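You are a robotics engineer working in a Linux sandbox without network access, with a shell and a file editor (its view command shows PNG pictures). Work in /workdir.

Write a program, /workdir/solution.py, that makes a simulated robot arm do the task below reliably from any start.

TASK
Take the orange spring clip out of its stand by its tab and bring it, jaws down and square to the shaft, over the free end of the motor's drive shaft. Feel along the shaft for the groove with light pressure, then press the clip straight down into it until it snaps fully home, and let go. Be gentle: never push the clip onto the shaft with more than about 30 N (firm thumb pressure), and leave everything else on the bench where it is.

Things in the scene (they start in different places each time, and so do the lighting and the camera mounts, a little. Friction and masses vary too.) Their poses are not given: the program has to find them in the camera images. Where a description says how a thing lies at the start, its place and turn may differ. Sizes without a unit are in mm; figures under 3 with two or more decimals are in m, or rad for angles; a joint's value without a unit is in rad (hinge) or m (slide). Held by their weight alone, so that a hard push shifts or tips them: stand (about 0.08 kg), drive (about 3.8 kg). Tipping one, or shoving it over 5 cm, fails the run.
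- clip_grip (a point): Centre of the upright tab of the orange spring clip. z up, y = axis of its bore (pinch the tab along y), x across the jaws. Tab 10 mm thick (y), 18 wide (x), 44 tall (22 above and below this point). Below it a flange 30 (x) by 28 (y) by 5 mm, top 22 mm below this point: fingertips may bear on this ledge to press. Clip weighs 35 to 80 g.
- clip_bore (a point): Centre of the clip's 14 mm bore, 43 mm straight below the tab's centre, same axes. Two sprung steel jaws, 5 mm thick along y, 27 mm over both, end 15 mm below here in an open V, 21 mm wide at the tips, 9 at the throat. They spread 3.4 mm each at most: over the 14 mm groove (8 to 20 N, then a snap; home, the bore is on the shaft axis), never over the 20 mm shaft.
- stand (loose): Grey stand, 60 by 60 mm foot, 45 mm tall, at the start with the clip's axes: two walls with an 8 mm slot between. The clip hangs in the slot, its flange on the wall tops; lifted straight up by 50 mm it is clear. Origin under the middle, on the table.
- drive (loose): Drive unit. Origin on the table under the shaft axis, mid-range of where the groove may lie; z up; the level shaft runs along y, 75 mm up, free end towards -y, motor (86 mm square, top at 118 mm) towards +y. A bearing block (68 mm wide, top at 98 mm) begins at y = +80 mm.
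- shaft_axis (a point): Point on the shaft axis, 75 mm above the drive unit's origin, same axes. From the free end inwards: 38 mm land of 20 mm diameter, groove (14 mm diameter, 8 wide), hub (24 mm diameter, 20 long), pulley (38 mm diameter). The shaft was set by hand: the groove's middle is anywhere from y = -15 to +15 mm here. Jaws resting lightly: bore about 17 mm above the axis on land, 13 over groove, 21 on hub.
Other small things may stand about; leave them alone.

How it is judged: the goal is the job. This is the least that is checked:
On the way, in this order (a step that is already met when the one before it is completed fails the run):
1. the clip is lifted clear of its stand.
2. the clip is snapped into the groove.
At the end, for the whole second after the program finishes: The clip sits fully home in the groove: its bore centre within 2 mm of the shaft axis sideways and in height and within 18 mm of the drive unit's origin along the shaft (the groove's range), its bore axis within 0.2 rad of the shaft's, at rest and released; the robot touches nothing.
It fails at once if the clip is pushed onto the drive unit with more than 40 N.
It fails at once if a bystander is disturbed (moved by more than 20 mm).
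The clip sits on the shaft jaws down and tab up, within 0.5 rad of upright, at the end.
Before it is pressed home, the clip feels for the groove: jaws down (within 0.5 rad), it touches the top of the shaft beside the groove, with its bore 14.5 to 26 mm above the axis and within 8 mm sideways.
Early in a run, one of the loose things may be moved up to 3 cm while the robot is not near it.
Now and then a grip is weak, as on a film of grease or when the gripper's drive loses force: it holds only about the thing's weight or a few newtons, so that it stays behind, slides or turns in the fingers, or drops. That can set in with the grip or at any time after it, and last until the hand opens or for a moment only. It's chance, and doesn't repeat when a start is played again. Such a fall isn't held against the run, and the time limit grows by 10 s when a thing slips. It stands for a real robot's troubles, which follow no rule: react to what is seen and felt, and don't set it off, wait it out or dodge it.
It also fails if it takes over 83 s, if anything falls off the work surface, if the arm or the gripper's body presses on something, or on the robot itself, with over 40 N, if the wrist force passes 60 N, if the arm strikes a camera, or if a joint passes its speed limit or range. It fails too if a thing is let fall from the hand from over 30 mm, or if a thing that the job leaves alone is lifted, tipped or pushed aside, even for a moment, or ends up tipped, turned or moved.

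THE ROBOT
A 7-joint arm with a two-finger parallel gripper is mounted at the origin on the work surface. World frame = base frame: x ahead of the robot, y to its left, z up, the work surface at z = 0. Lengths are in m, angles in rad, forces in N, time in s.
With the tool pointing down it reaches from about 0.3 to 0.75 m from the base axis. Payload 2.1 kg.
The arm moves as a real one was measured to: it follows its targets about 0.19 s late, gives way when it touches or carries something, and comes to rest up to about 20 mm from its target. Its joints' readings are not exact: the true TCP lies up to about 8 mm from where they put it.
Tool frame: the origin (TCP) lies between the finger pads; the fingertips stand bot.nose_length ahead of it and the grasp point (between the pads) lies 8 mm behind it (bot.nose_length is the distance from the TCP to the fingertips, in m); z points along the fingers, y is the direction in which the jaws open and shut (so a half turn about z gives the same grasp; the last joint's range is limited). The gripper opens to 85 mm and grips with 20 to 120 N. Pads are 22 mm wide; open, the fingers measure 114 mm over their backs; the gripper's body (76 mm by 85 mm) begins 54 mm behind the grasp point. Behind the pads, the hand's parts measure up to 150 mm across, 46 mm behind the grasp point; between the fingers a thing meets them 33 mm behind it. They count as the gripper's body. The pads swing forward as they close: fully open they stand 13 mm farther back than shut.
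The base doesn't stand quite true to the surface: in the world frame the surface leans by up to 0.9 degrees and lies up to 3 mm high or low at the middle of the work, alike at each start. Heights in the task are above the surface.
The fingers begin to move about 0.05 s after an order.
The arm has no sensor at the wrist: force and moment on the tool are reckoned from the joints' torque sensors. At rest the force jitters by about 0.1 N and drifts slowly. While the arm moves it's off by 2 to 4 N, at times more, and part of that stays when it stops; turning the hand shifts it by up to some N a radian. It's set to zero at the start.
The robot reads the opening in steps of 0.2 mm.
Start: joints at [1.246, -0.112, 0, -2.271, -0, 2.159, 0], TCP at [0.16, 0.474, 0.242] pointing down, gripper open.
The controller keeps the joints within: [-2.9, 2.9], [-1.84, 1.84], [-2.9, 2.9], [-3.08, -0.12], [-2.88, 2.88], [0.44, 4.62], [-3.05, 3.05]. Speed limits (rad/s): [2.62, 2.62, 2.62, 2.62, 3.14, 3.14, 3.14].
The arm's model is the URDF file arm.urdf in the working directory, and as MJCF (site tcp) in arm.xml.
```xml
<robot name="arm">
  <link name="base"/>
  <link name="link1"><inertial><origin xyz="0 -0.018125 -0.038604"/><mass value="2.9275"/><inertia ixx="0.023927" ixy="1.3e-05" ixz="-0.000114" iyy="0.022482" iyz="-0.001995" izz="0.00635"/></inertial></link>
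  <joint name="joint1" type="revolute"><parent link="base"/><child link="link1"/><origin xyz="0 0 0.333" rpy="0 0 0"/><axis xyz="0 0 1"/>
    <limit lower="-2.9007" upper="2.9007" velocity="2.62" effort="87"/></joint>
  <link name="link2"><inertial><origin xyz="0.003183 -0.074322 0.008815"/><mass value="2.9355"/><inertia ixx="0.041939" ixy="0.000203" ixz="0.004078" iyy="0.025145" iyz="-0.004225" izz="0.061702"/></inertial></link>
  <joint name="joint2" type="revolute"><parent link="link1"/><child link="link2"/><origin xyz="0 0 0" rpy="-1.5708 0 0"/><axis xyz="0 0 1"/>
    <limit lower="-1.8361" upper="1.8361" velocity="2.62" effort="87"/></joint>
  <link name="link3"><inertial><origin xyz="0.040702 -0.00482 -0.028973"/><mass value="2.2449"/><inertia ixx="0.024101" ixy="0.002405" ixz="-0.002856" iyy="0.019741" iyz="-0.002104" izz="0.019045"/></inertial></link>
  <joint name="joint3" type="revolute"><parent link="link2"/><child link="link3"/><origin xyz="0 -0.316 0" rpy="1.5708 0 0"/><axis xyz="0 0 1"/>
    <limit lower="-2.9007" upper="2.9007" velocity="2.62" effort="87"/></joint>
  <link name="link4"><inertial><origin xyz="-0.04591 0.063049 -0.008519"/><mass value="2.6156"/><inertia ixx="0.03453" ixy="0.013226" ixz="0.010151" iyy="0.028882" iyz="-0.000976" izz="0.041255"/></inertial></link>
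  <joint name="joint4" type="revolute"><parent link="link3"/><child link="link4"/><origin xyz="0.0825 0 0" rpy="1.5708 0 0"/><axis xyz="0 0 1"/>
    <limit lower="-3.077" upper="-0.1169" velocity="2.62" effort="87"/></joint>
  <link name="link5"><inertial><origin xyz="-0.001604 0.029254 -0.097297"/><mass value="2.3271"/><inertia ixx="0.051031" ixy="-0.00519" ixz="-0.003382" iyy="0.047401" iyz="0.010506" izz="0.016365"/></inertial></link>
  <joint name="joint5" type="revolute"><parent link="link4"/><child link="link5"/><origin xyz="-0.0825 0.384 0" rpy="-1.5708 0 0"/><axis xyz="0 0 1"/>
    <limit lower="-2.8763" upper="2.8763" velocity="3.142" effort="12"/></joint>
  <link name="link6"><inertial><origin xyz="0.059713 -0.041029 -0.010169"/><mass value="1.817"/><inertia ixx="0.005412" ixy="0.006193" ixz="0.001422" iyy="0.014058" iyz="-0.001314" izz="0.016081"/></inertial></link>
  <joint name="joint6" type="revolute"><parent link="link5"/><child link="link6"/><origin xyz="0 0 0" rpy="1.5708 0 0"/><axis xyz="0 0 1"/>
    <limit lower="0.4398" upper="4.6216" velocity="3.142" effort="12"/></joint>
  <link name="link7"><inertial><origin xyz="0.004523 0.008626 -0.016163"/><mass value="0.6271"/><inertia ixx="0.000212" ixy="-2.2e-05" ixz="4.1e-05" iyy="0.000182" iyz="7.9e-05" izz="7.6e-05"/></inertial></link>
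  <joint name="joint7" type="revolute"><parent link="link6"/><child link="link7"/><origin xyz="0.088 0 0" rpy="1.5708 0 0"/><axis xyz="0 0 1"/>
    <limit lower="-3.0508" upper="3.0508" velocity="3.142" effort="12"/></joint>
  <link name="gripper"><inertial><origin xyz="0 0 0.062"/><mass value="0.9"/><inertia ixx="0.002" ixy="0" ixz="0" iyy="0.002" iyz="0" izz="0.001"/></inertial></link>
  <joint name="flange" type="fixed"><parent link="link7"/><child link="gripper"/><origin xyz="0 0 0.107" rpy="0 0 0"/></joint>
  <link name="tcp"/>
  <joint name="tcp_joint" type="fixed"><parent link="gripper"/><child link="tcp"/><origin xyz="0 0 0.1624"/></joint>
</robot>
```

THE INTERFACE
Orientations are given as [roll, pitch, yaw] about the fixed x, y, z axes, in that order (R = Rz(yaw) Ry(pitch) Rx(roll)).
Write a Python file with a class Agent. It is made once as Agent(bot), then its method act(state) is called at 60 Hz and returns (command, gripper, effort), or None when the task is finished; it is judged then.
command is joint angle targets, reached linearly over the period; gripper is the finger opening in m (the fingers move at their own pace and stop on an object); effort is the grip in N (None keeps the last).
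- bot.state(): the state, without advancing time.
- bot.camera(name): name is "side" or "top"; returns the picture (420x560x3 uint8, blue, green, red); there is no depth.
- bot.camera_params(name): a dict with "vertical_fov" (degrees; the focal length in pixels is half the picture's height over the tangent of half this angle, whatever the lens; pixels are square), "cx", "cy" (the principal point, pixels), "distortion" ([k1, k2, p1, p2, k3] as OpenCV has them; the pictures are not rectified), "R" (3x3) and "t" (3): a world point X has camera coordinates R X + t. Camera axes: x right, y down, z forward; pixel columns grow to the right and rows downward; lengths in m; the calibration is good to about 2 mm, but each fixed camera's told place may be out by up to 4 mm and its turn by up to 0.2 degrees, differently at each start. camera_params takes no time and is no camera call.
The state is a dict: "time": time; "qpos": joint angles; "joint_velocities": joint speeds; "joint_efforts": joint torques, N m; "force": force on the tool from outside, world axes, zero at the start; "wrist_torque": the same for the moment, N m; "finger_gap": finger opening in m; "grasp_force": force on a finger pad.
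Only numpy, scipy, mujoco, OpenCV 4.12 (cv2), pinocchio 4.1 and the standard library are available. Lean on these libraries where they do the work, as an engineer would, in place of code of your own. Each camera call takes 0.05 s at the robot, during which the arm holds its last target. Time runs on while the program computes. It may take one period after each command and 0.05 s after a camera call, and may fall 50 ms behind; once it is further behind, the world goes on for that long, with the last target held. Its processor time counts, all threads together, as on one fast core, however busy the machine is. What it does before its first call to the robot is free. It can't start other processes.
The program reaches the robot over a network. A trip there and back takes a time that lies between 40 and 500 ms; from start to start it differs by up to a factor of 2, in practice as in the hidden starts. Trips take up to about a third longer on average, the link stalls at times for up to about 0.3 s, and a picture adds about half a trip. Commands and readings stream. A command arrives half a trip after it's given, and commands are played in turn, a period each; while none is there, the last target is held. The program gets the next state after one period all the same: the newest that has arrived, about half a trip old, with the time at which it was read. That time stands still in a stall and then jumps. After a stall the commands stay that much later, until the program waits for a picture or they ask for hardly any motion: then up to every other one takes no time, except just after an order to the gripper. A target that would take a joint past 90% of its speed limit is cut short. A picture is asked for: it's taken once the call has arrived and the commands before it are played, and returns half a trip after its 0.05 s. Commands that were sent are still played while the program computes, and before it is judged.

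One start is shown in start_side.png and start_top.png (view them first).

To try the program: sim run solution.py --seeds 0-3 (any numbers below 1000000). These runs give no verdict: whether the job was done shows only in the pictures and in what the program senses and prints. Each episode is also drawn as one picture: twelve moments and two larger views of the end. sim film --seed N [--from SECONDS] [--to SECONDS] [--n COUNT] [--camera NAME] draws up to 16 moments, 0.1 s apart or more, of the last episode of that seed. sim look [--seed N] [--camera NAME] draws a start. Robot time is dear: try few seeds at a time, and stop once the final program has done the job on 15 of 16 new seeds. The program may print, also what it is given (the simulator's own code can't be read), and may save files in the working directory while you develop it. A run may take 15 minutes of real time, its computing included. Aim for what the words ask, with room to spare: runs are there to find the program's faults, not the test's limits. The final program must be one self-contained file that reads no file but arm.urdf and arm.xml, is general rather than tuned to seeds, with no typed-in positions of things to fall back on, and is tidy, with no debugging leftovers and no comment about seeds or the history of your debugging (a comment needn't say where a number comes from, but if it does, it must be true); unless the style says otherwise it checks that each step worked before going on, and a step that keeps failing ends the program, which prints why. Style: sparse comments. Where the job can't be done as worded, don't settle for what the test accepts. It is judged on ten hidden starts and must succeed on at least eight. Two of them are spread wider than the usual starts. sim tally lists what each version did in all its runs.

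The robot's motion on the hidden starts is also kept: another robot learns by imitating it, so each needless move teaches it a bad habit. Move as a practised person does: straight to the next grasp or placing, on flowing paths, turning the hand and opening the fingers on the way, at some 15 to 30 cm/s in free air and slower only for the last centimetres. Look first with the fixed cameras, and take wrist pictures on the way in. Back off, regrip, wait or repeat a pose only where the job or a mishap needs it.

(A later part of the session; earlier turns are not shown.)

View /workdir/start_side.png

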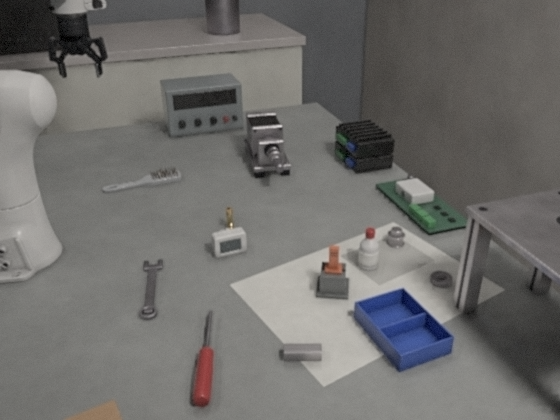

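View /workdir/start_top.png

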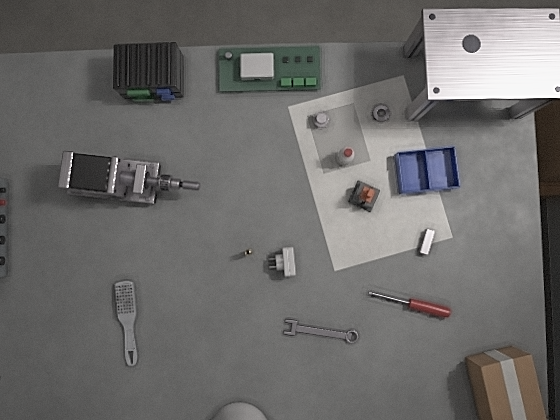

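```bash
cd /workdir && cat p_task.py && cat p_arm.py
```

```bash
cd /workdir && cat p_vision.py; cat p_dev.py; sim tally
```

```text


# Bounds for keeping clear: boxes as (low, high) corners, and the hand and wrist as balls (x, y, z, radius).
DRIVE_BODY = np.array([(-55, 65, 0), (55, 285, 120)]) * MM
DRIVE_SHAFT = np.array([(-16, -55, 0), (16, 65, 92)]) * MM
STAND_BODY = np.array([(-28, -28, 0), (28, 28, 45)]) * MM
HAND_BALLS = np.array([(0, side * y, z, radius) for side in (1, -1) for y, z, radius in
                       [(22, -5, 14), (35, -35, 18), (48, -58, 22), (0, -90, 46), (0, -140, 48), (0, -200, 75),
                        (0, -280, 75)]]) * MM


def easiest(options, effort):
    """The option that takes the least effort, or None if none can be done."""
    least, best = min(((effort(option), option) for option in options), key=lambda pair: pair[0], default=(np.inf, None))
    return best if least < np.inf else None


class Survey:
    """Kalman filter for the small errors of joints, cameras and bench, and for where the things are."""

    # Calibrated: the joints' reading errors, and the bench's height at x = 0.5, y = 0 with its two slopes.
    MEAN = {"joints": [0.001, 0.0029, 0.001, -0.0031, 0.0039, -0.0039, 0], "bench": [-0.9 * MM, 0.0088, -0.005]}
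    SPREAD = {"joints": [0.0015] * 7, "top": [2 * MM] * 3 + [0.0014] * 3, "side": [2 * MM] * 3 + [0.0014] * 3,
              "bench": [MM, 0.003, 0.003], "clip": [0.05] * 2, "drive": [0.05] * 2,
              "fallen": [0.05] * 2, "held": [2.5 * MM, 0.3 * MM, 12 * MM]}

    def __init__(self):
        ends = np.cumsum([len(spread) for spread in self.SPREAD.values()])
        self.slot = {name: slice(end - len(spread), end) for (name, spread), end in zip(self.SPREAD.items(), ends)}
        self.x = np.zeros(ends[-1])
        for name, mean in self.MEAN.items():
            self.x[self.slot[name]] = mean
        self.covariance = np.diag(np.concatenate(list(self.SPREAD.values())) ** 2)

    def forget(self, name):
        slot = self.slot[name]
        self.x[slot] = self.covariance[slot, :] = self.covariance[:, slot] = 0
        self.covariance[slot, slot] = np.diag(np.square(self.SPREAD[name]))

    def link(self, **blocks):
        """Matrix that turns the filter's state into a point's displacement."""
        matrix = np.zeros((3, len(self.x)))
        for name, block in blocks.items():
            matrix[:, self.slot[name]] = block
        return matrix

    def on_bench(self, name, point):
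        return self.link(bench=np.outer(UP, [1, point[0] - 0.5, point[1]]), **{name: np.eye(3, 2)})

    def through(self, camera, view, point, link):
        return link + self.link(**{camera: np.hstack([np.eye(3), pin.skew(view.eye - point)])})

    def observe(self, camera, view, point, link, seen, noise):
        axes = view.across(point)
        h = axes @ self.through(camera, view, point, link)
        gain = self.covariance @ h.T @ np.linalg.inv(h @ self.covariance @ h.T + np.eye(2) * noise ** 2)
        self.x += gain @ (axes @ (seen - point) - h @ self.x)
        self.covariance -= gain @ h @ self.covariance


class Slipped(Exception):
    """The clip is no longer properly between the fingers."""


class Missed(Exception):
    """The clip is still held, but has not gone home."""


class Agent:
    TRAVEL = 0.28
    TURN_RATE = 1.0
    OPEN = 38 * MM
    GRIP = 80
    LEDGE_CLEARANCE = 3 * MM
    FEEL_FORCE = 3.5
    PRESS_LIMIT = 24
    ON_LAND = 17 * MM
    HOVER = 45 * MM
    LANDINGS = (-20 * MM, -27 * MM, -16 * MM)
    BARE_BENCH = 0.025
    ATTEMPTS = 4

    def __init__(self, bot):
        self.bot = bot
        self.arm = Arm()
        self.survey = Survey()
        self.nose = bot.nose_length
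        self.gap = self.OPEN
        self.held = self.grasped = None
        self.leaning, self.rest = False, FLAT
        self.forces, self.track = deque(maxlen=6), deque(maxlen=12)
        self.script = self.job()

    def act(self, state):
        self.sense(state)
        try:
            next(self.script)
        except StopIteration:
            return None
        except Failure as failure:
            print("Stopped:", failure)
            return None
        return self.arm.command(self.hand), self.gap, self.GRIP

    def sense(self, state):
        self.state = state
        self.hand = self.arm.pose(np.asarray(state["qpos"]))
        if not self.track or state["time"] > self.track[-1][0]:
            self.forces.append(state["force"])
            self.track.append(np.r_[state["time"], self.hand.translation])
        self.force = np.mean(self.forces, axis=0)
        change = self.track[-1] - self.track[0]
        self.speed = change[1:] / max(change[0], DT)

    def look(self, camera):
        view = View(self.bot.camera(camera), self.bot.camera_params(camera))
        self.sense(self.bot.state())
        return view

    # Motion

    def tick(self):
        yield
        if self.held is not None and self.state["finger_gap"] < 6 * MM:
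            raise Slipped("the clip slid out of the fingers")

    def wait(self, done, limit):
        for _ in range(round(limit / DT)):
            if done():
                return True
            yield from self.tick()
        return done()

    def move(self, points, rotation=None, speed=TRAVEL, end_speed=0.0, turn=(0, 0.9), stop=lambda: False):
        """Follows a rounded path, turning over the given part of it; False if stopped on the way."""
        arm = self.arm
        first = attitude(arm.position, arm.rotation)
        swing = attitude(points[-1], arm.rotation if rotation is None else rotation) - first
        length = np.linalg.norm(np.diff([arm.position, *points], axis=0), axis=1).sum()
        speed = min(speed, self.TURN_RATE * length * (turn[1] - turn[0]) / (np.linalg.norm(swing) + 1e-6))
        for position, share in zip(*timed_path([arm.position, *points], speed, end_speed)):
            arm.position = position
            arm.rotation = from_attitude(first + swing * smoothstep((share - turn[0]) / (turn[1] - turn[0])))
            yield from self.tick()
            if stop():
                return False
        return True

    def settle(self, tolerance=3 * MM, limit=0.9):
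        def arrived():
            return np.linalg.norm(self.hand.translation - self.arm.position) < tolerance \
                and np.linalg.norm(self.speed) < 0.012

        yield from self.wait(arrived, limit)

    def brake(self):
        arm = self.arm
        step = arm.jacobian(arm.q)[:3] @ arm.velocity * DT
        push, arm.touching = arm.push, False
        for share in np.linspace(1, 0, 15):
            arm.position, arm.push = arm.position + share * step, share * push
            yield

    def fingers_to(self, gap, speed):
        while self.gap != gap:
            self.gap = float(np.clip(gap, self.gap - speed * DT, self.gap + speed * DT))
            yield

    def hand_link(self, q, **more):
        return self.survey.link(joints=self.arm.jacobian(q)[:3], **more)

    def aim(self, clip, held):
        """TCP position and rotation, by the joint readings, that put a clip held this way at the given pose."""
        hand = clip * held.inverse()
        q = self.arm.solve(self.arm.q, hand.translation, hand.rotation, 12)
        return hand.translation - self.hand_link(q, held=hand.rotation) @ self.survey.x, hand.rotation

    # Finding things

    def locate(self, name, point):
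        return point + self.survey.on_bench(name, point) @ self.survey.x

    def as_seen(self, camera, view, name, point):
        return point + self.survey.through(camera, view, point, self.survey.on_bench(name, point)) @ self.survey.x

    def note(self, camera, view, name, point, seen, noise=MM):
        self.survey.observe(camera, view, point, self.survey.on_bench(name, point), seen, noise)

    def find_clip(self, top, side):
        fits = []
        for blob in orange_blobs(top):
            guess = top.at_height(blob, 0.06) * [1, 1, 0] + TAB_IN_STAND * UP
            if 0.25 < np.linalg.norm(guess[:2]) < 0.85 and any(
                    np.linalg.norm(other - side.project(guess)) < 20 for other in orange_blobs(side)):
                fits.append(fit_standing_clip([top, side], guess, np.arange(-1.5, 1.6, 0.1)))
        if not fits or min(fit[2] for fit in fits) > 0.3:
            return False
        (from_top, from_side), yaw, _ = min(fits, key=lambda fit: fit[2])
        if slot_contrast(top, from_top, yaw) < -0.05:
            yaw -= np.copysign(np.pi / 2, yaw)
        self.clip_point, self.clip_yaw = from_top, yaw
        self.survey.forget("clip")
        self.note("top", top, "clip", from_top, from_top)
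        self.note("side", side, "clip", from_top, from_side)
        return True

    def upright_clip_near(self, side, expected, yaw):
        """Place and yaw of the upright clip as the side camera sees it near the expected place, or None."""
        for blob in orange_blobs(side):
            guess = side.at_height(blob, expected[2] - 4 * MM) + 4 * MM * UP
            if np.linalg.norm(guess - expected) < 0.05:
                (seen,), yaw, misfit = fit_standing_clip([side], guess, yaw + np.arange(-0.2, 0.21, 0.1))
                if misfit < 0.25:
                    return seen, yaw
        return None

    def recheck_clip(self, side):
        """Confirms that the clip stands in its stand, and follows it if it has been moved."""
        expected = self.as_seen("side", side, "clip", self.clip_point)
        expected = side.at_height(side.project(expected), TAB_IN_STAND)
        found = self.upright_clip_near(side, expected, self.clip_yaw)
        if found is None:
            return False
        if np.linalg.norm(side.across(expected) @ (found[0] - expected)) > 2 * MM:
            self.survey.forget("clip")
            self.clip_point, self.clip_yaw = found
        self.note("side", side, "clip", self.clip_point, found[0])
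        return True

    def place_drive(self, top, origin, yaw):
        self.drive, self.drive_yaw = pin.SE3(rot_z(yaw), origin), yaw
        self.survey.forget("drive")
        self.note("top", top, "drive", self.drive.act(BEARING), self.drive.act(BEARING))

    def find_drive(self, top, side):
        origin, yaw, groove, (body, shaft) = fit_drive(top, find_motor(top))
        if body < 1.3 or shaft < 0.7:
            return False
        self.groove = groove
        self.place_drive(top, origin, yaw)
        self.confirm_drive(side, DRIVE_FRONT, 12 * MM, 12 * MM)
        return True

    def recheck_drive(self, top):
        """Follows the drive if it has been moved; its turn is measured anew only if the shaft is in plain view."""
        yaw = self.drive_yaw
        origin, quality = track_drive(top, self.drive.translation, yaw)
        refit, turned, groove, (body, shaft) = fit_drive(top, [np.append(origin[:2], yaw)])
        if body > quality - 0.15 and shaft > 1.2 and abs(groove - self.groove) < 1.5 * MM:
            origin, yaw, quality = refit, turned, body
        if quality > 1.3 and np.linalg.norm(origin - self.drive.translation) > 1.5 * MM:
            self.place_drive(top, origin, yaw)

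    def confirm_drive(self, side, edges, reach, tolerance):
        """False if the side camera shows the drive somewhere else than it is thought to be."""
        bearing = self.drive.act(BEARING)
        expected = self.drive.translation + self.as_seen("side", side, "drive", bearing) - bearing
        seen, quality = fit_drive_front(side, edges, expected, self.drive_yaw, reach)
        if np.linalg.norm(side.across(seen) @ (seen - expected)) > tolerance:
            return quality < max(1.0, edges.score(side, expected, self.drive_yaw) + 0.4)
        if quality > 1.0:
            self.note("side", side, "drive", bearing, bearing + seen - self.drive.translation)
        return True

    def hand_as_seen(self, side):
        link = self.survey.through("side", side, self.hand.translation, self.hand_link(self.state["qpos"]))
        return pin.SE3(self.hand.rotation, self.hand.translation + link @ self.survey.x)

    def find_fingers(self, side):
        seen, misfit = fit_fingers(side, self.empty, self.hand_as_seen(side), self.state["finger_gap"], self.nose)
        if misfit < 0.25:
            self.survey.observe("side", side, self.hand.translation, self.hand_link(self.state["qpos"]), seen, MM)

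    def find_held_clip(self, side):
        """Measures how the clip has slid or turned between the fingers."""
        tilt, seen, misfit = fit_held_clip(side, self.hand_as_seen(side), self.grasped, self.nose)
        if misfit > 0.4:
            return
        flange = self.grasped.act(FLANGE)
        turned = self.grasped.rotation @ pin.exp3(np.array([0, tilt * (abs(tilt) > 0.17), 0]))
        self.held = pin.SE3(turned, flange - turned @ FLANGE)
        self.survey.forget("held")
        link = self.hand_link(self.state["qpos"], held=self.hand.rotation)
        self.survey.observe("side", side, self.hand.act(flange), link, seen, 1.3 * MM)

    def on_shaft(self, along, height):
        """The point this far along the shaft from the groove and this high above its axis."""
        return self.drive.act(np.array([0, self.groove + along, SHAFT_HEIGHT + height]))

    def over_shaft(self, along, height):
        """Hand pose that has the clip square to the shaft with its bore at that point."""
        bore = self.locate("drive", self.on_shaft(along, height))
        return self.aim(pin.SE3(self.drive.rotation, bore + BORE_BELOW_TAB * UP), self.held)

    def looks_home(self, side):
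        _, seen, misfit = fit_held_clip(side, self.hand_as_seen(side), self.grasped, self.nose)
        if misfit > 0.4:
            return None
        home = self.as_seen("side", side, "drive", self.on_shaft(0, BORE_BELOW_TAB + FLANGE[2]))
        right, up = side.across(home) @ (seen - home)
        return abs(right) < 9 * MM and -8 * MM < up < 4 * MM

    # The job

    def job(self):
        self.arm.start(np.asarray(self.state["qpos"]))
        for _ in range(self.ATTEMPTS):
            top, self.empty = self.look("top"), self.look("side")
            if self.find_clip(top, self.empty) and self.find_drive(top, self.empty):
                break
        else:
            raise Failure("the cameras do not show both the clip in its stand and the drive")

        fetch = self.pick
        for _ in range(self.ATTEMPTS + 2):
            try:
                yield from fetch()
                yield from self.fit_clip()
                yield from self.let_go()
                return
            except Slipped as slip:
                print("Trying again:", slip)
                self.held = None
                yield from self.brake()
                yield from self.fingers_to(self.OPEN, 0.15)
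                if self.arm.position[2] < 0.125:
                    yield from self.move([self.arm.position + 0.065 * UP])
                fetch = self.pick if not self.leaning and self.recheck_clip(self.look("side")) else self.pick_from_bench
        raise Failure("the clip keeps slipping from the fingers")

    def stand_back(self):
        """Draws the hand up and in, so that both cameras see the work."""
< truncated lines 333-526 >
..."]
        yield from self.fingers_to(width + 22 * MM, 0.12)
        if not (yield from self.wait(lambda: self.state["finger_gap"] > width + 8 * MM, 1.5)):
            raise Failure("the fingers do not open")
        self.arm.touching = False
        clear = self.arm.position - 0.035 * self.arm.rotation[:, 2]
        yield from self.move([clear, clear + 0.045 * UP], speed=0.2)
        yield from self.settle(5 * MM)
        side = self.look("side")
        home = self.as_seen("side", side, "drive", self.on_shaft(0, BORE_BELOW_TAB))
        found = self.upright_clip_near(side, home, self.drive_yaw)
        if found is None or abs(side.across(home)[1] @ (found[0] - home)) > 5 * MM:
            raise Failure("the clip does not look home after letting go")
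        print("The clip is home.")

    # A fallen clip is pinched with the hand leaning one way, and stands upright with it leaning the other way.

    def find_lying_clip(self, top, side):
        fits = []
        for blob in orange_blobs(top):
            middle = top.at_height(blob, 12 * MM)
            if 0.25 < np.linalg.norm(middle[:2]) < 0.8:
                in_both = any(np.linalg.norm(other - side.project(middle)) < 10 for other in orange_blobs(side))
                fits.append(fit_lying_clip([top, side][:1 + in_both], middle))
        if not fits or min(fit[2] for fit in fits) > 0.3:
            raise Failure("the clip has fallen and is not seen lying on the bench")
        places, heading, _ = min(fits, key=lambda fit: fit[2])
        self.survey.forget("fallen")
        for camera, view, place in zip(("top", "side"), (top, side), places):
            self.note(camera, view, "fallen", places[0], place, 1.5 * MM)
        return self.locate("fallen", places[0]), heading

    def fallen_pose(self, middle, heading):
        clip = lying(middle, heading, self.rest)
        clip.translation[2] = self.locate("fallen", clip.translation)[2]
        return clip

    def has_room(self, hand):
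        """Whether the hand can come down to this pose without meeting the drive or the stand."""
        stand = pin.SE3(rot_z(self.clip_yaw), self.clip_point * [1, 1, 0])
        for frame, (low, high) in ((self.drive, DRIVE_BODY), (self.drive, DRIVE_SHAFT), (stand, STAND_BODY)):
            centres = placed(HAND_BALLS[:, :3], frame.inverse() * hand)
            if (np.linalg.norm(centres - np.clip(centres, low, high), axis=1) < HAND_BALLS[:, 3]).any():
                return False
        return True

    def pinches(self, clip, leans):
        """Hand poses that hold a lying clip's tab, the hand leaning over the tab's end by the given angles."""
        ahead = clip.rotation[:, 2] * [1, 1, 0] / np.linalg.norm(clip.rotation[:2, 2])
        below_tab = np.append(clip.translation[:2], placed(CLIP, clip)[..., 2].min())
        for lean, sign in itertools.product(leans, (1, -1)):
            tips = below_tab + ((2 + 11 * max(0, -lean)) * ahead + (2.5 + 11 * abs(np.sin(lean))) * UP) * MM
            z, y = -np.cos(lean) * UP - np.sin(lean) * ahead, sign * np.cross(UP, ahead)
            hand = pin.SE3(np.column_stack([np.cross(y, z), y, z]), tips - self.nose * z)
            if self.has_room(hand):
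                yield hand

    def to_shaft(self, clip, hand):
        """Joint travel to this hold and on to the shaft, and the hold with the clip the easier way round."""
        seated = pin.SE3(self.drive.rotation, self.on_shaft(0, BORE_BELOW_TAB))
        options = []
        for flip in (0, np.pi):
            held = hand.inverse() * clip * pin.SE3(rot_z(flip), np.zeros(3))
            there = seated * held.inverse()
            over_motor = there.rotation[:, 2] @ self.drive.rotation[:, 1] < -0.3
            options.append((np.inf if over_motor else self.arm.joint_travel(hand, there), held))
        return min(options, key=lambda option: option[0])

    def upright_pinch(self, clip):
        """The easiest pinch with which a lying clip can be put on the shaft, or None."""
        half = (np.pi / 2 - np.arcsin(clip.rotation[2, 2])) / 2
        return easiest(self.pinches(clip, half + np.array([0, 0.15, -0.15])), lambda hand: self.to_shaft(clip, hand)[0])

    def clear_spot(self, middle, clutter):
        """A nearby place and heading from which a lying clip can be taken with the hand leaning."""
        steps = np.arange(-0.24, 0.25, 0.03)
        for spot in middle + np.array(sorted(itertools.product(steps, steps, [0]), key=np.linalg.norm)):
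            if 0.38 < np.linalg.norm(spot[:2]) < 0.68:
                for heading in np.arctan2(spot[1], spot[0]) + np.array([1.57, -1.57, 1.1, -1.1, 2, -2]):
                    if clutter(spot, heading) < 0.8 * self.BARE_BENCH \
                            and self.upright_pinch(self.fallen_pose(spot, heading)) is not None:
                        return spot, heading
        raise Failure("there is no room on the bench to take the fallen clip")

    def reach_down(self, hand):
        """Brings the hand from above to a pose on the bench, stopping early if it touches."""
        goal, rotation = self.aim(hand, pin.SE3.Identity())
        start = self.arm.position
        yield from self.move([np.append(start[:2], max(start[2], 0.18)), np.append(goal[:2], 0.18),
                              np.append(goal[:2], 0.1)], rotation, end_speed=0.08, turn=(0.2, 0.85))
        for height, speed, limit in ((10 * MM, 0.08, 9), (0, 0.02, 5)):
            free = self.force[2]
            if not (yield from self.move([goal + height * UP], speed=speed, end_speed=0.02 * (height > 0),
                                         stop=lambda: self.force[2] - free > limit)):
                yield from self.move([self.hand.translation + MM * UP], speed=0.05)
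                break
        yield from self.settle(1.5 * MM)
        if self.hand.translation[2] > goal[2] + 7 * MM:
            raise Slipped("something is in the way on the bench")

    def take_lying(self, middle, heading, hand):
        """Pinches the lying clip and lifts it; the width between the fingers tells which way it lay."""
        self.gap = 42 * MM
        yield from self.reach_down(hand)
        yield from self.close()
        self.rest, width = (FLAT, 17 * MM) if self.state["finger_gap"] > 13 * MM else (ON_EDGE, 9.5 * MM)
        clip = self.fallen_pose(middle, heading)
        travel, self.grasped = self.to_shaft(clip, hand)
        yield from self.secure(width)
        return travel < np.inf

    def pick_from_bench(self):
        self.leaning = True
        self.arm.free[:] = 1
        self.survey.forget("held")
        top, side = yield from self.stand_back()
        middle, heading = self.find_lying_clip(top, side)
        clutter = clutter_gauge(top, middle, heading)
        clip = self.fallen_pose(middle, heading)
        hand = self.upright_pinch(clip) if clutter(middle, heading) < self.BARE_BENCH else None

        if hand is None:
            spot, new_heading = self.clear_spot(middle, clutter)
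            shift = self.fallen_pose(spot, new_heading) * clip.inverse()
            hand = easiest(self.pinches(clip, (0, 0.4, -0.4, 0.8, -0.7)),
                           lambda hand: self.arm.joint_travel(hand, shift * hand) + 3 * (1 + hand.rotation[2, 2]))
            if hand is None:
                raise Failure("the clip has fallen where the hand cannot get at it")
            yield from self.take_lying(middle, heading, hand)
            yield from self.reach_down(shift * hand)
            self.held, self.gap = None, 42 * MM
            yield from self.wait(lambda: self.state["finger_gap"] > 34 * MM, 1.0)
            middle, heading = self.find_lying_clip(*(yield from self.stand_back()))
            hand = self.upright_pinch(self.fallen_pose(middle, heading))
            if hand is None:
                raise Slipped("the clip does not lie so that it can be taken")

        if not (yield from self.take_lying(middle, heading, hand)):
            raise Slipped("the shaft is out of reach with this hold")
        hover, rotation = self.over_shaft(self.LANDINGS[0], self.HOVER)
        yield from self.move([np.append(self.arm.position[:2], 0.22), np.append(hover[:2], 0.22), hover],
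                             rotation, turn=(0.3, 0.85))


def hand_down(yaw):
    return rot_z(yaw) @ np.diag([1.0, -1.0, -1.0])


def attitude(position, rotation):
    """The hand's lean from the vertical as a rotation vector, and its yaw counted from the base's heading."""
    axis = np.cross(rotation[:, 2], UP)
    lean = axis * np.arccos(np.clip(-rotation[2, 2], -1, 1)) / (np.linalg.norm(axis) + 1e-12)
    x = pin.exp3(-lean) @ rotation[:, 0]
    heading = np.arctan2(position[1], position[0])
    return np.append(lean[:2], (np.arctan2(x[1], x[0]) - heading + np.pi) % (2 * np.pi) - np.pi + heading)


def from_attitude(angles):
    return pin.exp3(np.append(angles[:2], 0)) @ hand_down(angles[2])


def smoothstep(u):
    u = np.clip(u, 0, 1)
    return u * u * (3 - 2 * u)


def timed_path(points, speed, end_speed=0.0, acceleration=0.7):
    """Positions, one per period, along the rounded polygon, and the share of the way done at each."""
    degree = min(2, len(points) - 1)
    knots = np.r_[[0] * degree, np.linspace(0, 1, len(points) - degree + 1), [1] * degree]
    curve = BSpline(knots, np.array(points), degree)(np.linspace(0, 1, 300))
    steps = np.diff(curve, axis=0)
    lengths = np.linalg.norm(steps, axis=1) + 1e-9
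    bend = np.linalg.norm(np.diff(steps / lengths[:, None], axis=0), axis=1) / lengths[1:]
    way = np.r_[0, np.cumsum(lengths)]
    limit = np.r_[0, np.minimum(speed ** 2, acceleration / (bend + 1e-9)), end_speed ** 2]
    gain = 2 * acceleration * way
    limit = np.minimum.accumulate(limit - gain) + gain
    limit = np.minimum.accumulate((limit + gain)[::-1])[::-1] - gain
    pace = np.sqrt(np.maximum(limit, 0))
    times = np.r_[0, np.cumsum(2 * lengths / (pace[1:] + pace[:-1] + 1e-9))]
    done = np.interp(np.arange(0, times[-1], DT), times, way)
    kernel = np.hanning(16)[1:-1]
    done = np.r_[np.zeros(len(kernel) - 1), done, way[-1] + end_speed * DT * np.arange(len(kernel))]
    done = np.convolve(done, kernel / kernel.sum(), "valid")
    done = done[done <= way[-1] + 1e-9]
    return np.column_stack([np.interp(done, way, column) for column in curve.T]), done / way[-1]


class Arm:
    """Turns a wanted TCP pose and push into joint targets, allowing for the arm's softness and friction."""

    JOINT_STIFFNESS = np.diag([40, 30, 50, 25, 35, 25, 10])
    JOINT_DAMPING = np.diag([4, 6, 5, 5, 3, 2, 1])
    FLANGE_STIFFNESS = np.diag([400] * 3 + [15] * 3)
    FLANGE_DAMPING = np.diag([37] * 3 + [2] * 3)
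    FRICTION = np.array([1.1, 1.2, 0.8, 0.85, 0.7, 0.62, 0.52])
    SAG_WEIGHT = 2.3
    SAG_TORQUE = np.array([0, -0.7, 0, 0, 0, -0.2, 0])
    RANGE = np.array([[-2.9, -1.83, -2.9, -3.07, -2.87, 0.44, -3.05], [2.9, 1.83, 2.9, -0.12, 2.87, 4.62, 3.05]])

    def __init__(self):
        self.model = pin.buildModelFromUrdf("arm.urdf")
        self.data = self.model.createData()
        self.tcp, self.flange = self.model.getFrameId("tcp"), self.model.getFrameId("gripper")
        self.q = self.position = self.rotation = None
        self.push = np.zeros(3)
        self.trim = np.zeros(6)
        self.touching = False
        self.free = np.array([1, 1, 0, 1, 1, 1, 1])
        self.velocity, self.acceleration, self.sliding = np.zeros((3, 7))
        self.recent = deque(maxlen=36)

    def start(self, q):
        self.q = q.copy()
        pose = self.pose(q)
        self.position, self.rotation = pose.translation.copy(), pose.rotation.copy()

    def pose(self, q):
        pin.framesForwardKinematics(self.model, self.data, q)
        return self.data.oMf[self.tcp].copy()

    def jacobian(self, q, frame=None):
        return pin.computeFrameJacobian(self.model, self.data, q, frame or self.tcp, pin.LOCAL_WORLD_ALIGNED)

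    def joint_step(self, q, twist):
        """Joint motion for a small tool motion, using only the joints that are free."""
        jacobian = self.jacobian(q) * self.free
        return jacobian.T @ np.linalg.solve(jacobian @ jacobian.T + 1e-6 * np.eye(6), twist)

    def solve(self, q, position, rotation, rounds=2):
        for _ in range(rounds):
            pose = self.pose(q)
            step = self.joint_step(q, np.r_[position - pose.translation, pin.log3(rotation @ pose.rotation.T)])
            q = q + step / max(1, abs(step).max() / 0.3)
        return q

    def joint_travel(self, *goals):
        """How far the joints turn on the way through the given poses; infinite if they are out of easy reach."""
        q, travel = self.q, 0.0
        start = np.r_[self.position, attitude(self.position, self.rotation)]
        for goal in goals:
            end = np.r_[goal.translation, attitude(goal.translation, goal.rotation)]
            for way in np.linspace(start, end, 12)[1:]:
                q, before = self.solve(q, way[:3], from_attitude(way[3:]), 3), q
                missed = np.linalg.norm(self.pose(q).translation - way[:3]) > MM
                if missed or (q < self.RANGE[0] + 0.15).any() or (q > self.RANGE[1] - 0.15).any() or q[3] > -0.7:
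                    return np.inf
                travel += np.linalg.norm(q - before)
            start = end
        return travel

    def stray(self, measured):
        """How far the hand is off the path just ordered, wherever along it the hand may be."""
        older = list(self.recent)[:-6] or self.recent
        position, rotation = min(older, key=lambda pose: ((pose[0] - measured.translation) ** 2).sum())
        return np.r_[position - measured.translation, pin.log3(rotation @ measured.rotation.T)]

    def command(self, measured):
        q = self.solve(self.q, self.position, self.rotation)
        velocity = (q - self.q) / DT
        self.acceleration += 0.3 * ((velocity - self.velocity) / DT - self.acceleration)
        self.q, self.velocity = q, velocity
        self.recent.append((self.position.copy(), self.rotation.copy()))

        creep = np.zeros(7)
        if not self.touching:
            error = self.stray(measured)
            self.trim += 1.3 * (0.45 * error - self.trim) * DT
            creep = 3 * self.joint_step(q, error)
        heading = velocity + 0.02 * self.acceleration + creep
        self.sliding += 0.3 * (np.clip(heading / 0.002, -1, 1) - self.sliding)

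        flange = self.jacobian(q, self.flange)
        stiffness = flange.T @ self.FLANGE_STIFFNESS @ flange + self.JOINT_STIFFNESS
        damping = flange.T @ self.FLANGE_DAMPING @ flange + self.JOINT_DAMPING
        torque = self.FRICTION * self.sliding + 0.75 * damping @ velocity + self.SAG_TORQUE + self.SAG_WEIGHT * flange[2]
        torque += pin.crba(self.model, self.data, q) @ self.acceleration + self.jacobian(q)[:3].T @ self.push
        target = q + self.joint_step(q, self.trim) + np.linalg.solve(stiffness, torque)
        return np.clip(target, self.RANGE[0] + 0.03, self.RANGE[1] - 0.03)
```

```text
"""Takes the spring clip from its stand, feels for the shaft's groove and snaps the clip into it."""
import itertools
from collections import deque
from functools import cached_property

import cv2
import numpy as np
import pinocchio as pin
from scipy.interpolate import BSpline
from scipy.optimize import least_squares, minimize
from scipy.special import expit

cv2.setNumThreads(1)

MM = 1e-3
DT = 1 / 60
UP = np.array([0.0, 0.0, 1.0])


class Failure(Exception):
    """A step cannot be done; the message says why."""


def rot_z(angle):
    c, s = np.cos(angle), np.sin(angle)
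    return np.array([[c, -s, 0], [s, c, 0], [0, 0, 1]])


def box(x, y, z):
    """Corners in m of a box whose extents are given in mm."""
    return np.array(list(itertools.product(x, y, z))) * MM


def placed(points, pose):
    return points @ pose.rotation.T + pose.translation


def flat(half_width, y0, y1, z, polarity):
    """Edges of a level rectangle that is brighter (+1) or darker (-1) than its surroundings."""
    corners = [(-half_width, y0, z), (half_width, y0, z), (half_width, y1, z), (-half_width, y1, z)]
    return [(corners[i], corners[(i + 1) % 4], polarity) for i in range(4)]


def mirrored(a, b, polarity=0):
    return [(a, b, polarity), ((-b[0], *b[1:]), (-a[0], *a[1:]), polarity)]


def arc(x, y, z, radius, first, last, pieces):
    """Rim of a dark disc that faces -y, between two angles in degrees."""
    angles = np.radians(np.linspace(first, last, pieces + 1))
    rim = [(x + radius * np.cos(a), y, z + radius * np.sin(a)) for a in angles]
    return [(a, b, -1) for a, b in zip(rim, rim[1:])]


class View:
    """One picture and the camera that took it."""

    def __init__(self, image, params):
        self.image = image
        self.R, self.t = np.asarray(params["R"]), np.asarray(params["t"])
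        self.focal = image.shape[0] / 2 / np.tan(np.radians(params["vertical_fov"]) / 2)
        self.K = np.array([[self.focal, 0, params["cx"]], [0, self.focal, params["cy"]], [0, 0, 1]])
        self.distortion = np.asarray(params["distortion"], float)
        self.eye = -self.R.T @ self.t
        self.colour = image.astype(np.float32)
        self.grey = np.log(cv2.cvtColor(self.colour, cv2.COLOR_BGR2GRAY) + 15)
        smooth = cv2.GaussianBlur(self.grey, (0, 0), 0.7)
        self.gradient = np.dstack(np.gradient(smooth)[::-1])

    def project(self, points):
        cam = points @ self.R.T + self.t
        u = cam[..., :2] / cam[..., 2:]
        r2 = (u * u).sum(-1, keepdims=True)
        k1, k2, p1, p2, k3 = self.distortion
        skew = 2 * u * (u @ [p2, p1])[..., None] + r2 * [p2, p1]
        return (u * (1 + r2 * (k1 + r2 * (k2 + r2 * k3))) + skew) * self.focal + self.K[:2, 2]

    def at_height(self, pixel, z):
        u = cv2.undistortPoints(np.array([[pixel]], float), self.K, self.distortion)[0, 0]
        ray = self.R.T @ np.append(u, 1)
        return self.eye + ray * (z - self.eye[2]) / ray[2]

    def ray(self, point):
        return (point - self.eye) / np.linalg.norm(point - self.eye)

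    def across(self, point):
        """Two directions square to the line of sight at the point: rightward and upward."""
        right = np.cross(self.ray(point), UP)
        right /= np.linalg.norm(right)
        return np.array([right, np.cross(right, self.ray(point))])

    def sample(self, layer, pixels):
        return cv2.remap(layer, pixels.astype(np.float32), None, cv2.INTER_LINEAR, borderMode=cv2.BORDER_REPLICATE)

    @cached_property
    def orange(self):
        """Per pixel, about 1 on the clip's colour and 0 on grey, red and yellow."""
        b, g, r = cv2.split(cv2.GaussianBlur(self.colour, (0, 0), 0.6))
        hue = (g - b) / np.maximum(r - b, 1)
        return np.clip((r - b) / (r + 10) / 0.42, 0, 1.2) * expit((hue - 0.1) * 25) * expit((0.58 - hue) * 25)


class Edges:
    """Straight edges in mm as (start, end, polarity); +1 is brighter on the left, 0 either way."""

    def __init__(self, edges, samples=12):
        start, end, self.polarity = (np.array(column, float) for column in zip(*edges))
        share = np.linspace(0.08, 0.92, samples)[None, :, None]
        self.points = (start[:, None] + share * (end - start)[:, None]) * MM
        self.weight = np.sqrt(np.linalg.norm(end - start, axis=1))

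    def score(self, view, position, yaw):
        pixels = view.project(self.points @ rot_z(yaw).T + position)
        along = pixels[:, -1] - pixels[:, 0]
        left = along[:, ::-1] * [1, -1] / np.linalg.norm(along, axis=1, keepdims=True)
        step = (view.sample(view.gradient, pixels).mean(1) * left).sum(1)
        step = np.where(self.polarity == 0, np.abs(step), step * self.polarity)
        return np.average(np.arcsinh(step / 0.04), weights=self.weight)


def climb(score, start, steps):
    simplex = np.vstack([np.zeros(len(steps)), np.eye(len(steps))])
    best = minimize(lambda u: -score(start + u * steps), simplex[0], method="Nelder-Mead",
                    options={"initial_simplex": simplex, "xatol": 0.05, "fatol": 1e-2})
    return start + best.x * steps, -best.fun


def cover(view, solids, pixels, blur=0.55):
    """Share of each pixel that the convex solids cover."""
    distance = np.full(len(pixels), np.inf)
    for corners in view.project(solids):
        hull = corners[cv2.convexHull(corners.astype(np.float32), returnPoints=False)[:, 0]]
        along = np.roll(hull, -1, 0) - hull
        outward = along[:, ::-1] * [1, -1] / (np.linalg.norm(along, axis=1, keepdims=True) + 1e-9)
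        distance = np.minimum(distance, (outward @ pixels.T - (outward * hull).sum(1)[:, None]).max(0))
    return expit(-distance / blur)


def window(view, points, margin):
    """Pixel coordinates and array index of the part of the picture around the points."""
    pixels = view.project(points.reshape(-1, 3))
    size = np.array(view.image.shape[1::-1])
    low = np.clip(pixels.min(0) - margin, 0, size - 2).astype(int)
    high = np.clip(pixels.max(0) + margin, low + 1, size - 1).astype(int)
    rows, columns = np.mgrid[low[1]:high[1] + 1, low[0]:high[0] + 1].reshape(2, -1)
    return np.column_stack([columns, rows]).astype(float), (rows, columns)


# The clip's orange parts, from the centre of the tab: tab, flange, and the bridge that the stand hides.
CLIP = np.array([box((-9, 9), (-5, 5), (-22, 22)), box((-15, 15), (-14, 14), (-27, -22)),
                 box((-12, 12), (-3, 3), (-34, -27))])
FLANGE = np.array([0, 0, -24.5 * MM])
# Below dark fingers the flange's colour shows this far right and up from where it is.
FLANGE_BIAS = np.array([-1.7, -2.2]) * MM
TAB_IN_STAND = 72 * MM
BORE_BELOW_TAB = 43 * MM
# Roll and pitch of a fallen clip, which rests on its flange and the end of its tab.
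FLAT, ON_EDGE = (np.pi / 2, -0.2), (0, -0.135)
STAND = Edges(flat(30, -30, 30, 3, 0) + flat(24, -23, 23, 45, 0))

SHAFT_HEIGHT = 75 * MM
MOTOR_Y = 200 * MM
DRIVE_TOPS = flat(42, 140, 153, 118, 1) + flat(41, 153, 244, 117, -1) + flat(42, 244, 265, 118, 1) \
    + flat(33, 80, 101, 98, 1)
DRIVE_FROM_ABOVE = Edges(DRIVE_TOPS)
# Along y from the middle of the groove.
SHAFT_FROM_ABOVE = Edges(flat(7, -4, 4, 78, -1) * 2 + mirrored((11, -40, 75), (11, -6, 75), -1)
                         + mirrored((13, 6, 75), (13, 22, 75), -1) + mirrored((19, 27, 75), (19, 45, 75), -1))
# The motor's upper screws and the rubber feet show on either side of a hand that is over the shaft.
DRIVE_FLANKS = arc(35, 139, 110, 4.5, 0, 360, 4) + arc(-35, 139, 110, 4.5, 0, 360, 4) \
    + mirrored((47, 78, 0), (47, 78, 15), -1) + mirrored((47, 78, 15), (23, 78, 15), -1) \
    + mirrored((23, 78, 0), (47, 78, 0), -1)
DRIVE_FRONT = Edges(DRIVE_FLANKS + arc(0, 79, 75, 20, -10, 190, 6), 4)
DRIVE_BEHIND_HAND = Edges(DRIVE_FLANKS, 4)
BEARING = np.array([0, 80 * MM, SHAFT_HEIGHT])


def orange_blobs(view):
    """Centres of the orange patches of about the clip's size, largest first."""
    mask = (view.orange > 0.55).astype(np.uint8)
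    _, _, stats, centres = cv2.connectedComponentsWithStats(mask)
    order = np.argsort(-stats[:, cv2.CC_STAT_AREA])
    return [centres[i] for i in order if 40 < stats[i, cv2.CC_STAT_AREA] < 600]


class ClipOutline:
    """Compares the clip's outline with the orange in pictures, each of which may show it a little shifted."""

    def __init__(self, views, solids, region):
        self.solids, self.parts = solids, []
        for view in views:
            pixels, index = window(view, region, 9)
            self.parts.append((view, pixels, view.orange[index]))
        self.unshifted = np.zeros(2 * len(views))

    def residuals(self, shifts, clip):
        solids = placed(self.solids, clip)
        residuals = []
        for (view, pixels, seen), shift in zip(self.parts, shifts.reshape(-1, 2)):
            drawn = cover(view, solids + np.append(shift, 0), pixels)
            gain = np.clip(drawn @ seen / (drawn @ drawn + 1e-6), 0.7, 1.3)
            residuals.append((drawn * gain - seen) / np.sqrt((drawn @ drawn + 1) * len(self.parts)))
        return np.concatenate(residuals)

    def misfit(self, shifts, clip):
        return (self.residuals(shifts, clip) ** 2).sum()

    def centre(self, shifts, clip):
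        return least_squares(self.residuals, shifts, args=(clip,), x_scale=2 * MM, xtol=1e-2, ftol=1e-3, max_nfev=12).x


def fit_standing_clip(views, position, yaws):
    """Place of the upright clip as each camera sees it, its yaw and the misfit."""
    outline = ClipOutline(views, CLIP[:2], CLIP[:2] + position)
    shifts = outline.centre(outline.unshifted, pin.SE3(rot_z(np.median(yaws)), position))
    yaw = min(yaws, key=lambda yaw: outline.misfit(shifts, pin.SE3(rot_z(yaw), position)))
    clip = pin.SE3(rot_z(yaw), position)
    shifts = outline.centre(shifts, clip)
    places = [position + np.append(shift, 0) for shift in shifts.reshape(-1, 2)]

    def stand(yaw):
        return sum(STAND.score(view, place - TAB_IN_STAND * UP, yaw) for view, place in zip(views, places))

    return places, max(yaw + np.arange(-0.16, 0.161, 0.02), key=stand), outline.misfit(shifts, clip)


def lying(middle, heading, rest):
    """Pose of a clip at rest on the bench, its orange part over the given point and its tab along the heading."""
    roll, pitch = rest
    rotation = rot_z(heading) @ pin.rpy.rpyToMatrix(0, np.pi / 2 - pitch, 0) @ rot_z(roll)
    position = middle + 9 * MM * rotation[:, 2]
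    position[2] = -(CLIP @ rotation.T)[..., 2].min()
    return pin.SE3(rotation, position)


def fit_lying_clip(views, middle):
    """Middle of the fallen clip as each camera sees it, its heading and the misfit; flat and on edge look alike."""
    outline = ClipOutline(views, CLIP, box((-30, 30), (-30, 30), (-15, 15)) + middle)
    shifts, headings = outline.unshifted, np.arange(0, 2 * np.pi, 0.2)
    for step in (0.1, 0.03, 0):
        heading = min(headings, key=lambda heading: outline.misfit(shifts, lying(middle, heading, FLAT)))
        shifts = outline.centre(shifts, lying(middle, heading, FLAT))
        headings = heading + step * np.arange(-3, 4)
    places = [middle + np.append(shift, 0) for shift in shifts.reshape(-1, 2)]
    return places, heading, outline.misfit(shifts, lying(middle, heading, FLAT))


def slot_contrast(top, place, yaw):
    """How much darker the stand is beside the flange along the clip's x than along its y."""
    ring = np.array([[[side * r, 0, -30] for side in (-1, 1) for r in (18, 20, 22)]]) * MM
    along_x, along_y = (top.sample(top.grey, top.project(ring @ rot_z(turn).T + place)).mean()
                        for turn in (yaw, yaw + np.pi / 2))
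    return along_y - along_x


def clutter_gauge(top, middle, heading):
    """Function giving the strongest edge, the fallen clip's aside, where a hand would lean over a lying clip."""
    edges = np.hypot(*np.gradient(cv2.GaussianBlur(top.grey, (0, 0), 1.5)))
    ends = top.project(middle + np.outer([24, -41], rot_z(heading)[:, 0]) * MM).astype(int).tolist()
    cv2.line(edges, *ends, 0, 30)
    patch = np.stack(np.meshgrid(np.arange(-60, 151, 5), np.arange(-60, 61, 5), [10]), -1)[:, :, 0] * MM
    return lambda spot, yaw: top.sample(edges, top.project(patch @ rot_z(yaw).T + spot * [1, 1, 0])).max()


def find_motor(top):
    """Rough drive pose (x, y, yaw) from the black motor between its bright caps."""
    cell = 5 * MM
    xs, ys = np.arange(0.2, 0.9, cell), np.arange(-0.35, 0.65, cell)
    grid = np.stack(np.meshgrid(xs, ys, [0.118], indexing="ij"), -1)[:, :, 0]
    plan = top.sample(cv2.GaussianBlur(top.grey, (0, 0), 1.0), top.project(grid))
    offsets = np.stack(np.meshgrid(*[np.arange(-26, 27) * cell] * 2, [0], indexing="ij"), -1)[:, :, 0]
    contrast = np.sqrt(np.maximum(cv2.blur(plan ** 2, (27, 27)) - cv2.blur(plan, (27, 27)) ** 2, 0)) + 0.1
    found = []
    for yaw in np.arange(-1.2, 1.21, 0.1):
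        x, y, _ = np.moveaxis(offsets @ rot_z(yaw) / MM + [0, MOTOR_Y / MM, 0], -1, 0)
        dark = (abs(x) < 41) & (y > 153) & (y < 244)
        bright = ((abs(x) < 42) & (y > 140) & (y < 265) & ~dark) | ((abs(x) < 33) & (y > 80) & (y < 101))
        beside = (abs(x) > 43) & (abs(x) < 55) & (y > 140) & (y < 265)
        kernel = 0.8 * bright / bright.sum() + 0.2 * beside / beside.sum() - dark / dark.sum()
        response = cv2.filter2D(plan, -1, kernel.astype(np.float32)) / contrast
        i, j = np.unravel_index(response.argmax(), response.shape)
        origin = grid[i, j] - rot_z(yaw)[:, 1] * MOTOR_Y
        found.append((response[i, j], origin[0], origin[1], yaw))
    return [np.array(pose[1:]) for pose in sorted(found, reverse=True)[:4]]


def fit_drive(top, guesses):
    """Drive origin, yaw, the groove's offset along the shaft and the quality of fit in the top picture."""
    def point(u, y):
        return np.array([u[0], u[1], 0]) + rot_z(u[2])[:, 1] * (y - MOTOR_Y)

    def body(u):
        return DRIVE_FROM_ABOVE.score(top, point(u, 0), u[2])

    def shaft(u):
        return SHAFT_FROM_ABOVE.score(top, point(u, u[3]), u[2])

    starts = [np.array([x - np.sin(yaw) * MOTOR_Y, y + np.cos(yaw) * MOTOR_Y, yaw]) for x, y, yaw in guesses]
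    rough, _ = max((climb(body, start, np.array([2 * MM, 2 * MM, 0.03])) for start in starts), key=lambda fit: fit[1])
    trials = [np.append(rough + [0, 0, turn], offset)
              for turn in np.arange(-0.07, 0.071, 0.01) for offset in np.arange(-18, 19, 2) * MM]
    best, _ = climb(lambda u: body(u) + shaft(u), max(trials, key=shaft), np.array([MM, MM, 0.005, MM]))
    return point(best, 0), best[2], best[3], (body(best), shaft(best))


def track_drive(top, origin, yaw):
    """Origin and quality of fit of a drive that may have been shifted; the shaft may be hidden."""
    def score(shift):
        return DRIVE_FROM_ABOVE.score(top, origin + np.append(shift, 0), yaw)

    steps = np.arange(-36, 37, 4) * MM
    shift, quality = climb(score, np.array(max(itertools.product(steps, steps), key=score)), np.array([MM, MM]))
    return origin + np.append(shift, 0), quality


def fit_drive_front(side, edges, origin, yaw, reach):
    """Drive origin as the side camera sees it, searched within reach of the given one, and the quality of fit."""
    right = side.across(origin)[0]
    axes = np.array([right, 2 * np.cross(UP, right)])

    def score(u):
        return edges.score(side, origin + u @ axes, yaw)

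    steps = np.arange(-reach, reach + MM, 3 * MM)
    trials = [np.array(u) for u in itertools.product(steps, steps[abs(steps) < 20 * MM])]
    best, quality = climb(score, max(trials, key=score), np.array([MM, MM]))
    return origin + best @ axes, quality


def finger_solids(gap, nose):
    """The two fingertips as they show in pictures, and loose bounds on the linkage above them, in the tool frame."""
    half = gap / 2 / MM
    tip = nose / MM - 57 + np.sqrt(57 ** 2 - (half - 5) ** 2)
    tips = [box((-9.5, 9.5), (side * half, side * (half + 7)), (tip - 38, tip - 3)) for side in (-1, 1)]
    links = [box((-21, 21), (side * half, side * (half + 42)), (tip - 110, tip - 29)) for side in (-1, 1)]
    return np.array(tips), np.array(links)


def fit_fingers(side, empty, hand, gap, nose):
    """TCP as the side camera sees it, from how the fingertips darken the empty scene, and the misfit."""
    tips, links = (placed(solids, hand) for solids in finger_solids(gap, nose))
    pixels, index = window(side, tips, 10)
    shape = (np.ptp(index[0]) + 1, -1)
    seen = np.exp(side.grey[index])
    axes = side.across(hand.translation)

    def spread_out(values):
        return cv2.GaussianBlur(values.reshape(shape), (0, 0), 4).ravel()

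    def misfit(u):
        drawn = cover(side, tips + u @ axes, pixels)
        return (np.sqrt(drawn * black ** 2 + (1 - drawn) * behind ** 2) - seen) / behind.mean() * weight

    shift = np.zeros(2)
    for steps in (np.arange(-9, 10, 3) * MM, [0]):
        clear = cover(side, np.vstack([tips, links]) + shift @ axes, pixels, 1.0) < 0.1
        shadow = spread_out((side.grey - empty.grey)[index] * clear) / (spread_out(1.0 * clear) + 1e-3)
        behind = np.maximum(np.exp(empty.grey[index] + shadow), seen)
        black = np.percentile(seen[cover(side, tips + shift @ axes, pixels) > 0.5], 30)
        weight = 1 - cover(side, links + shift @ axes, pixels)
        start = min((shift + u for u in itertools.product(steps, steps)), key=lambda u: abs(misfit(u)).sum())
        fit = least_squares(misfit, start, x_scale=MM, loss="soft_l1", f_scale=0.15, xtol=1e-2)
        shift = fit.x
    weight = weight * (cover(side, tips + shift @ axes, pixels, 1.0) > 0.03)
    without_fingers = (((behind - seen) / behind.mean() * weight) ** 2).sum()
    return hand.translation + shift @ axes, (misfit(shift) ** 2).sum() / (without_fingers + 1e-6)


def fit_held_clip(side, hand, held, nose):
    """How far the clip has turned between the pads, where the side camera sees its flange, and the misfit."""
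    tips, links = (placed(solids, hand) for solids in finger_solids(10 * MM, nose))
    near = np.argmin(np.linalg.norm(tips.mean(1) - side.eye, axis=1))
    in_front = np.array([tips[near], links[near]])
    pixels, index = window(side, np.array([hand.act(np.array([0, 0, z])) for z in (-0.015, 0.06)]), 17)
    shape = (np.ptp(index[0]) + 1, -1)
    orange = side.orange[index] > 0.5
    if orange.sum() < 12:
        return 0, None, np.inf
    redness = side.colour[index] @ [-1, 0, 1]
    seen = np.maximum(redness - np.median(redness), 0)
    seen *= cv2.dilate(orange.reshape(shape).astype(np.uint8), np.ones((5, 5))).ravel()
    seen /= np.sort(seen)[-15] + 1
    axes = side.across(hand.translation)
    spread = np.array([2 * MM, 2 * MM, 3 * MM, 15 * MM, 0.2])

    def slipped(u):
        return held * pin.SE3(pin.exp3(np.array([0, u[4], 0])), np.array([u[2], 0, u[3]]))

    def misfit(u):
        clip, shift = hand * slipped(u), u[:2] @ axes
        drawn = cover(side, placed(CLIP, clip) + shift, pixels, 0.3)
        drawn *= 1 - cover(side, in_front + shift, pixels, 0.3)
        drawn = cv2.GaussianBlur(drawn.reshape(shape), (0, 0), 1.4).ravel()
        gain = np.clip(drawn @ seen / (drawn @ drawn + 1e-6), 0.7, 2)
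        return np.append(drawn * gain - seen, 0.3 * u / spread)

    starts = [np.array([0, 0, 0, -slide * MM, tilt]) for slide in range(-4, 37, 8) for tilt in (-0.4, 0, 0.4)]
    fit = least_squares(misfit, min(starts, key=lambda u: (misfit(u) ** 2).sum()), x_scale=spread, xtol=1e-2,
                        ftol=1e-3, max_nfev=15)
    flange = (hand * slipped(fit.x)).act(FLANGE) + (fit.x[:2] - FLANGE_BIAS) @ axes
    return fit.x[4], flange, 2 * fit.cost / (seen @ seen)

import pickle as _pk,time as _tm,sys as _sys
np.set_printoptions(precision=3,suppress=True,linewidth=160)
_OUT=[]
def _spy(name,fmt):
    f=globals()[name]
    def g(*a,**k):
        t=_tm.process_time();r=f(*a,**k);_OUT.append('%s %s cpu %.2f'%(name,fmt(r,a),_tm.process_time()-t));return r
    globals()[name]=g
_spy('fit_standing_clip',lambda r,a:(np.round(np.array(r[0])[:,:2]*1e3,1).tolist(),round(float(r[1]),2),round(float(r[2]),3)))
_spy('fit_drive',lambda r,a:(r[0][:2]*1e3,round(float(r[1]),3),round(float(r[2])*1e3,1),np.array(r[3])))
_spy('fit_drive_front',lambda r,a:((a[0].across(r[0])@(r[0]-a[2])*1e3).round(1),round(float(r[1]),2)))
_spy('fit_fingers',lambda r,a:(((r[0]-a[2].translation)*1e3).round(1),round(float(r[1]),3)))
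_spy('fit_held_clip',lambda r,a:(round(float(r[0]),2),None if r[1] is None else (a[0].across(r[1])@(r[1]-(a[1]*a[2]).act(FLANGE))*1e3).round(1),round(float(r[2]),3)))
_spy('track_drive',lambda r,a:((r[0]*1e3)[:2].round(1),round(float(r[1]),2)))
_spy('slot_contrast',lambda r,a:round(float(r),2))
_spy('fit_lying_clip',lambda r,a:(np.round(np.array(r[0])*1e3,1).tolist(),round(float(r[1]),2),round(float(r[2]),3)))
_DROP=None
_Base=Agent
class Agent(_Base):
    def __init__(s,bot): s.L=[];s.P=[];super().__init__(bot);s.tag=''
    def look(s,c):
        v=super().look(c);s.P.append((s.tag,c,v.image,s.bot.camera_params(c),s.state,getattr(s,'held',None) and s.held.homogeneous,s.survey.x.copy()));return v
    def looks_home(s,side):
        r=super().looks_home(side);_,seen,m=fit_held_clip(side,s.hand_as_seen(side),s.grasped,s.nose);_OUT.pop();home=s.as_seen("side", side, "drive", s.on_shaft(0, BORE_BELOW_TAB + FLANGE[2]))
        _OUT.append('home %s %s depth %.1f off %s'%(r,seen is not None and (side.across(home)@(seen-home)*1e3).round(1),(s.land-s.hand.translation[2])*1e3,((s.hand.translation-s.over_shaft(0,0)[0])@s.drive.rotation*1e3).round(1)));return r
    def act(s,st):
        try: r=super().act(st)
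        except Exception:
            import traceback;print(traceback.format_exc());r=None
        if _DROP is not None and r is not None and not s.leaning and s.held is not None:
            s.n=getattr(s,'n',0)+1
            if _DROP<s.n<_DROP+14: r=(r[0],.022,r[2])
        g=s.script;n=[]
        while g is not None and g.gi_frame: n.append(g.gi_code.co_name);g=g.gi_yieldfrom
        n=[x for x in n if x not in('job','tick','wait','bear_down','fit_clip')];tag='.'.join(n[-2:])
        if tag!=s.tag and r is not None:s.tag=tag
        for o in _OUT:s.L and s.L[-1].setdefault('out',[]).append(o);print('%.1f'%st['time'],o)
        _OUT.clear()
        if r is None:
            s.tag='end';s.look('side');s.look('top');me=_tm.time_ns()%10**9;print('log',me)
            _pk.dump((s.L,s.P,dict(drive=s.drive.homogeneous,groove=s.groove,x=s.survey.x,clip=s.clip_point,yaw=s.clip_yaw)),open('data/r_%d.pkl'%me,'wb'))
        else: s.L.append(dict(st,cmd=r[0],gapc=r[1],des=s.arm.position.copy(),desq=s.arm.q,push=s.arm.push.copy(),trim=s.arm.trim.copy(),tag=s.tag,p=s.hand.translation.copy(),R=s.hand.rotation.copy(),Rd=s.arm.rotation.copy()))
        return r
version 1, grab.py: 2 runs, on seeds 0-1; peak wrist force 0 N, highest fall 0 mm, largest shift of a thing to be left alone 0 mm
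version 2, grab.py: 46 runs, on seeds 2-15,100-131; peak wrist force 0 N, highest fall 0 mm, largest shift of a thing to be left alone 0 mm
version 3, exp1.py: 1 runs, on seeds 2; peak wrist force 14 N, highest fall 0 mm, largest shift of a thing to be left alone 0 mm
version 4, devrun.py: 7 runs, on seeds 3-9; peak wrist force 19 N, highest fall 6 mm, largest shift of a thing to be left alone 0 mm
version 5, devrun.py: 6 runs, on seeds 9,16-20; peak wrist force 11 N, highest fall 0 mm, largest shift of a thing to be left alone 0 mm
version 6, droprun.py: 3 runs, on seeds 21-23; peak wrist force 3 N, highest fall 132 mm, largest shift of a thing to be left alone 0 mm
version 7, droprun.py: 3 runs, on seeds 21-23; peak wrist force 10 N, highest fall 105 mm, largest shift of a thing to be left alone 0 mm
The program as it stands hasn't run.
```

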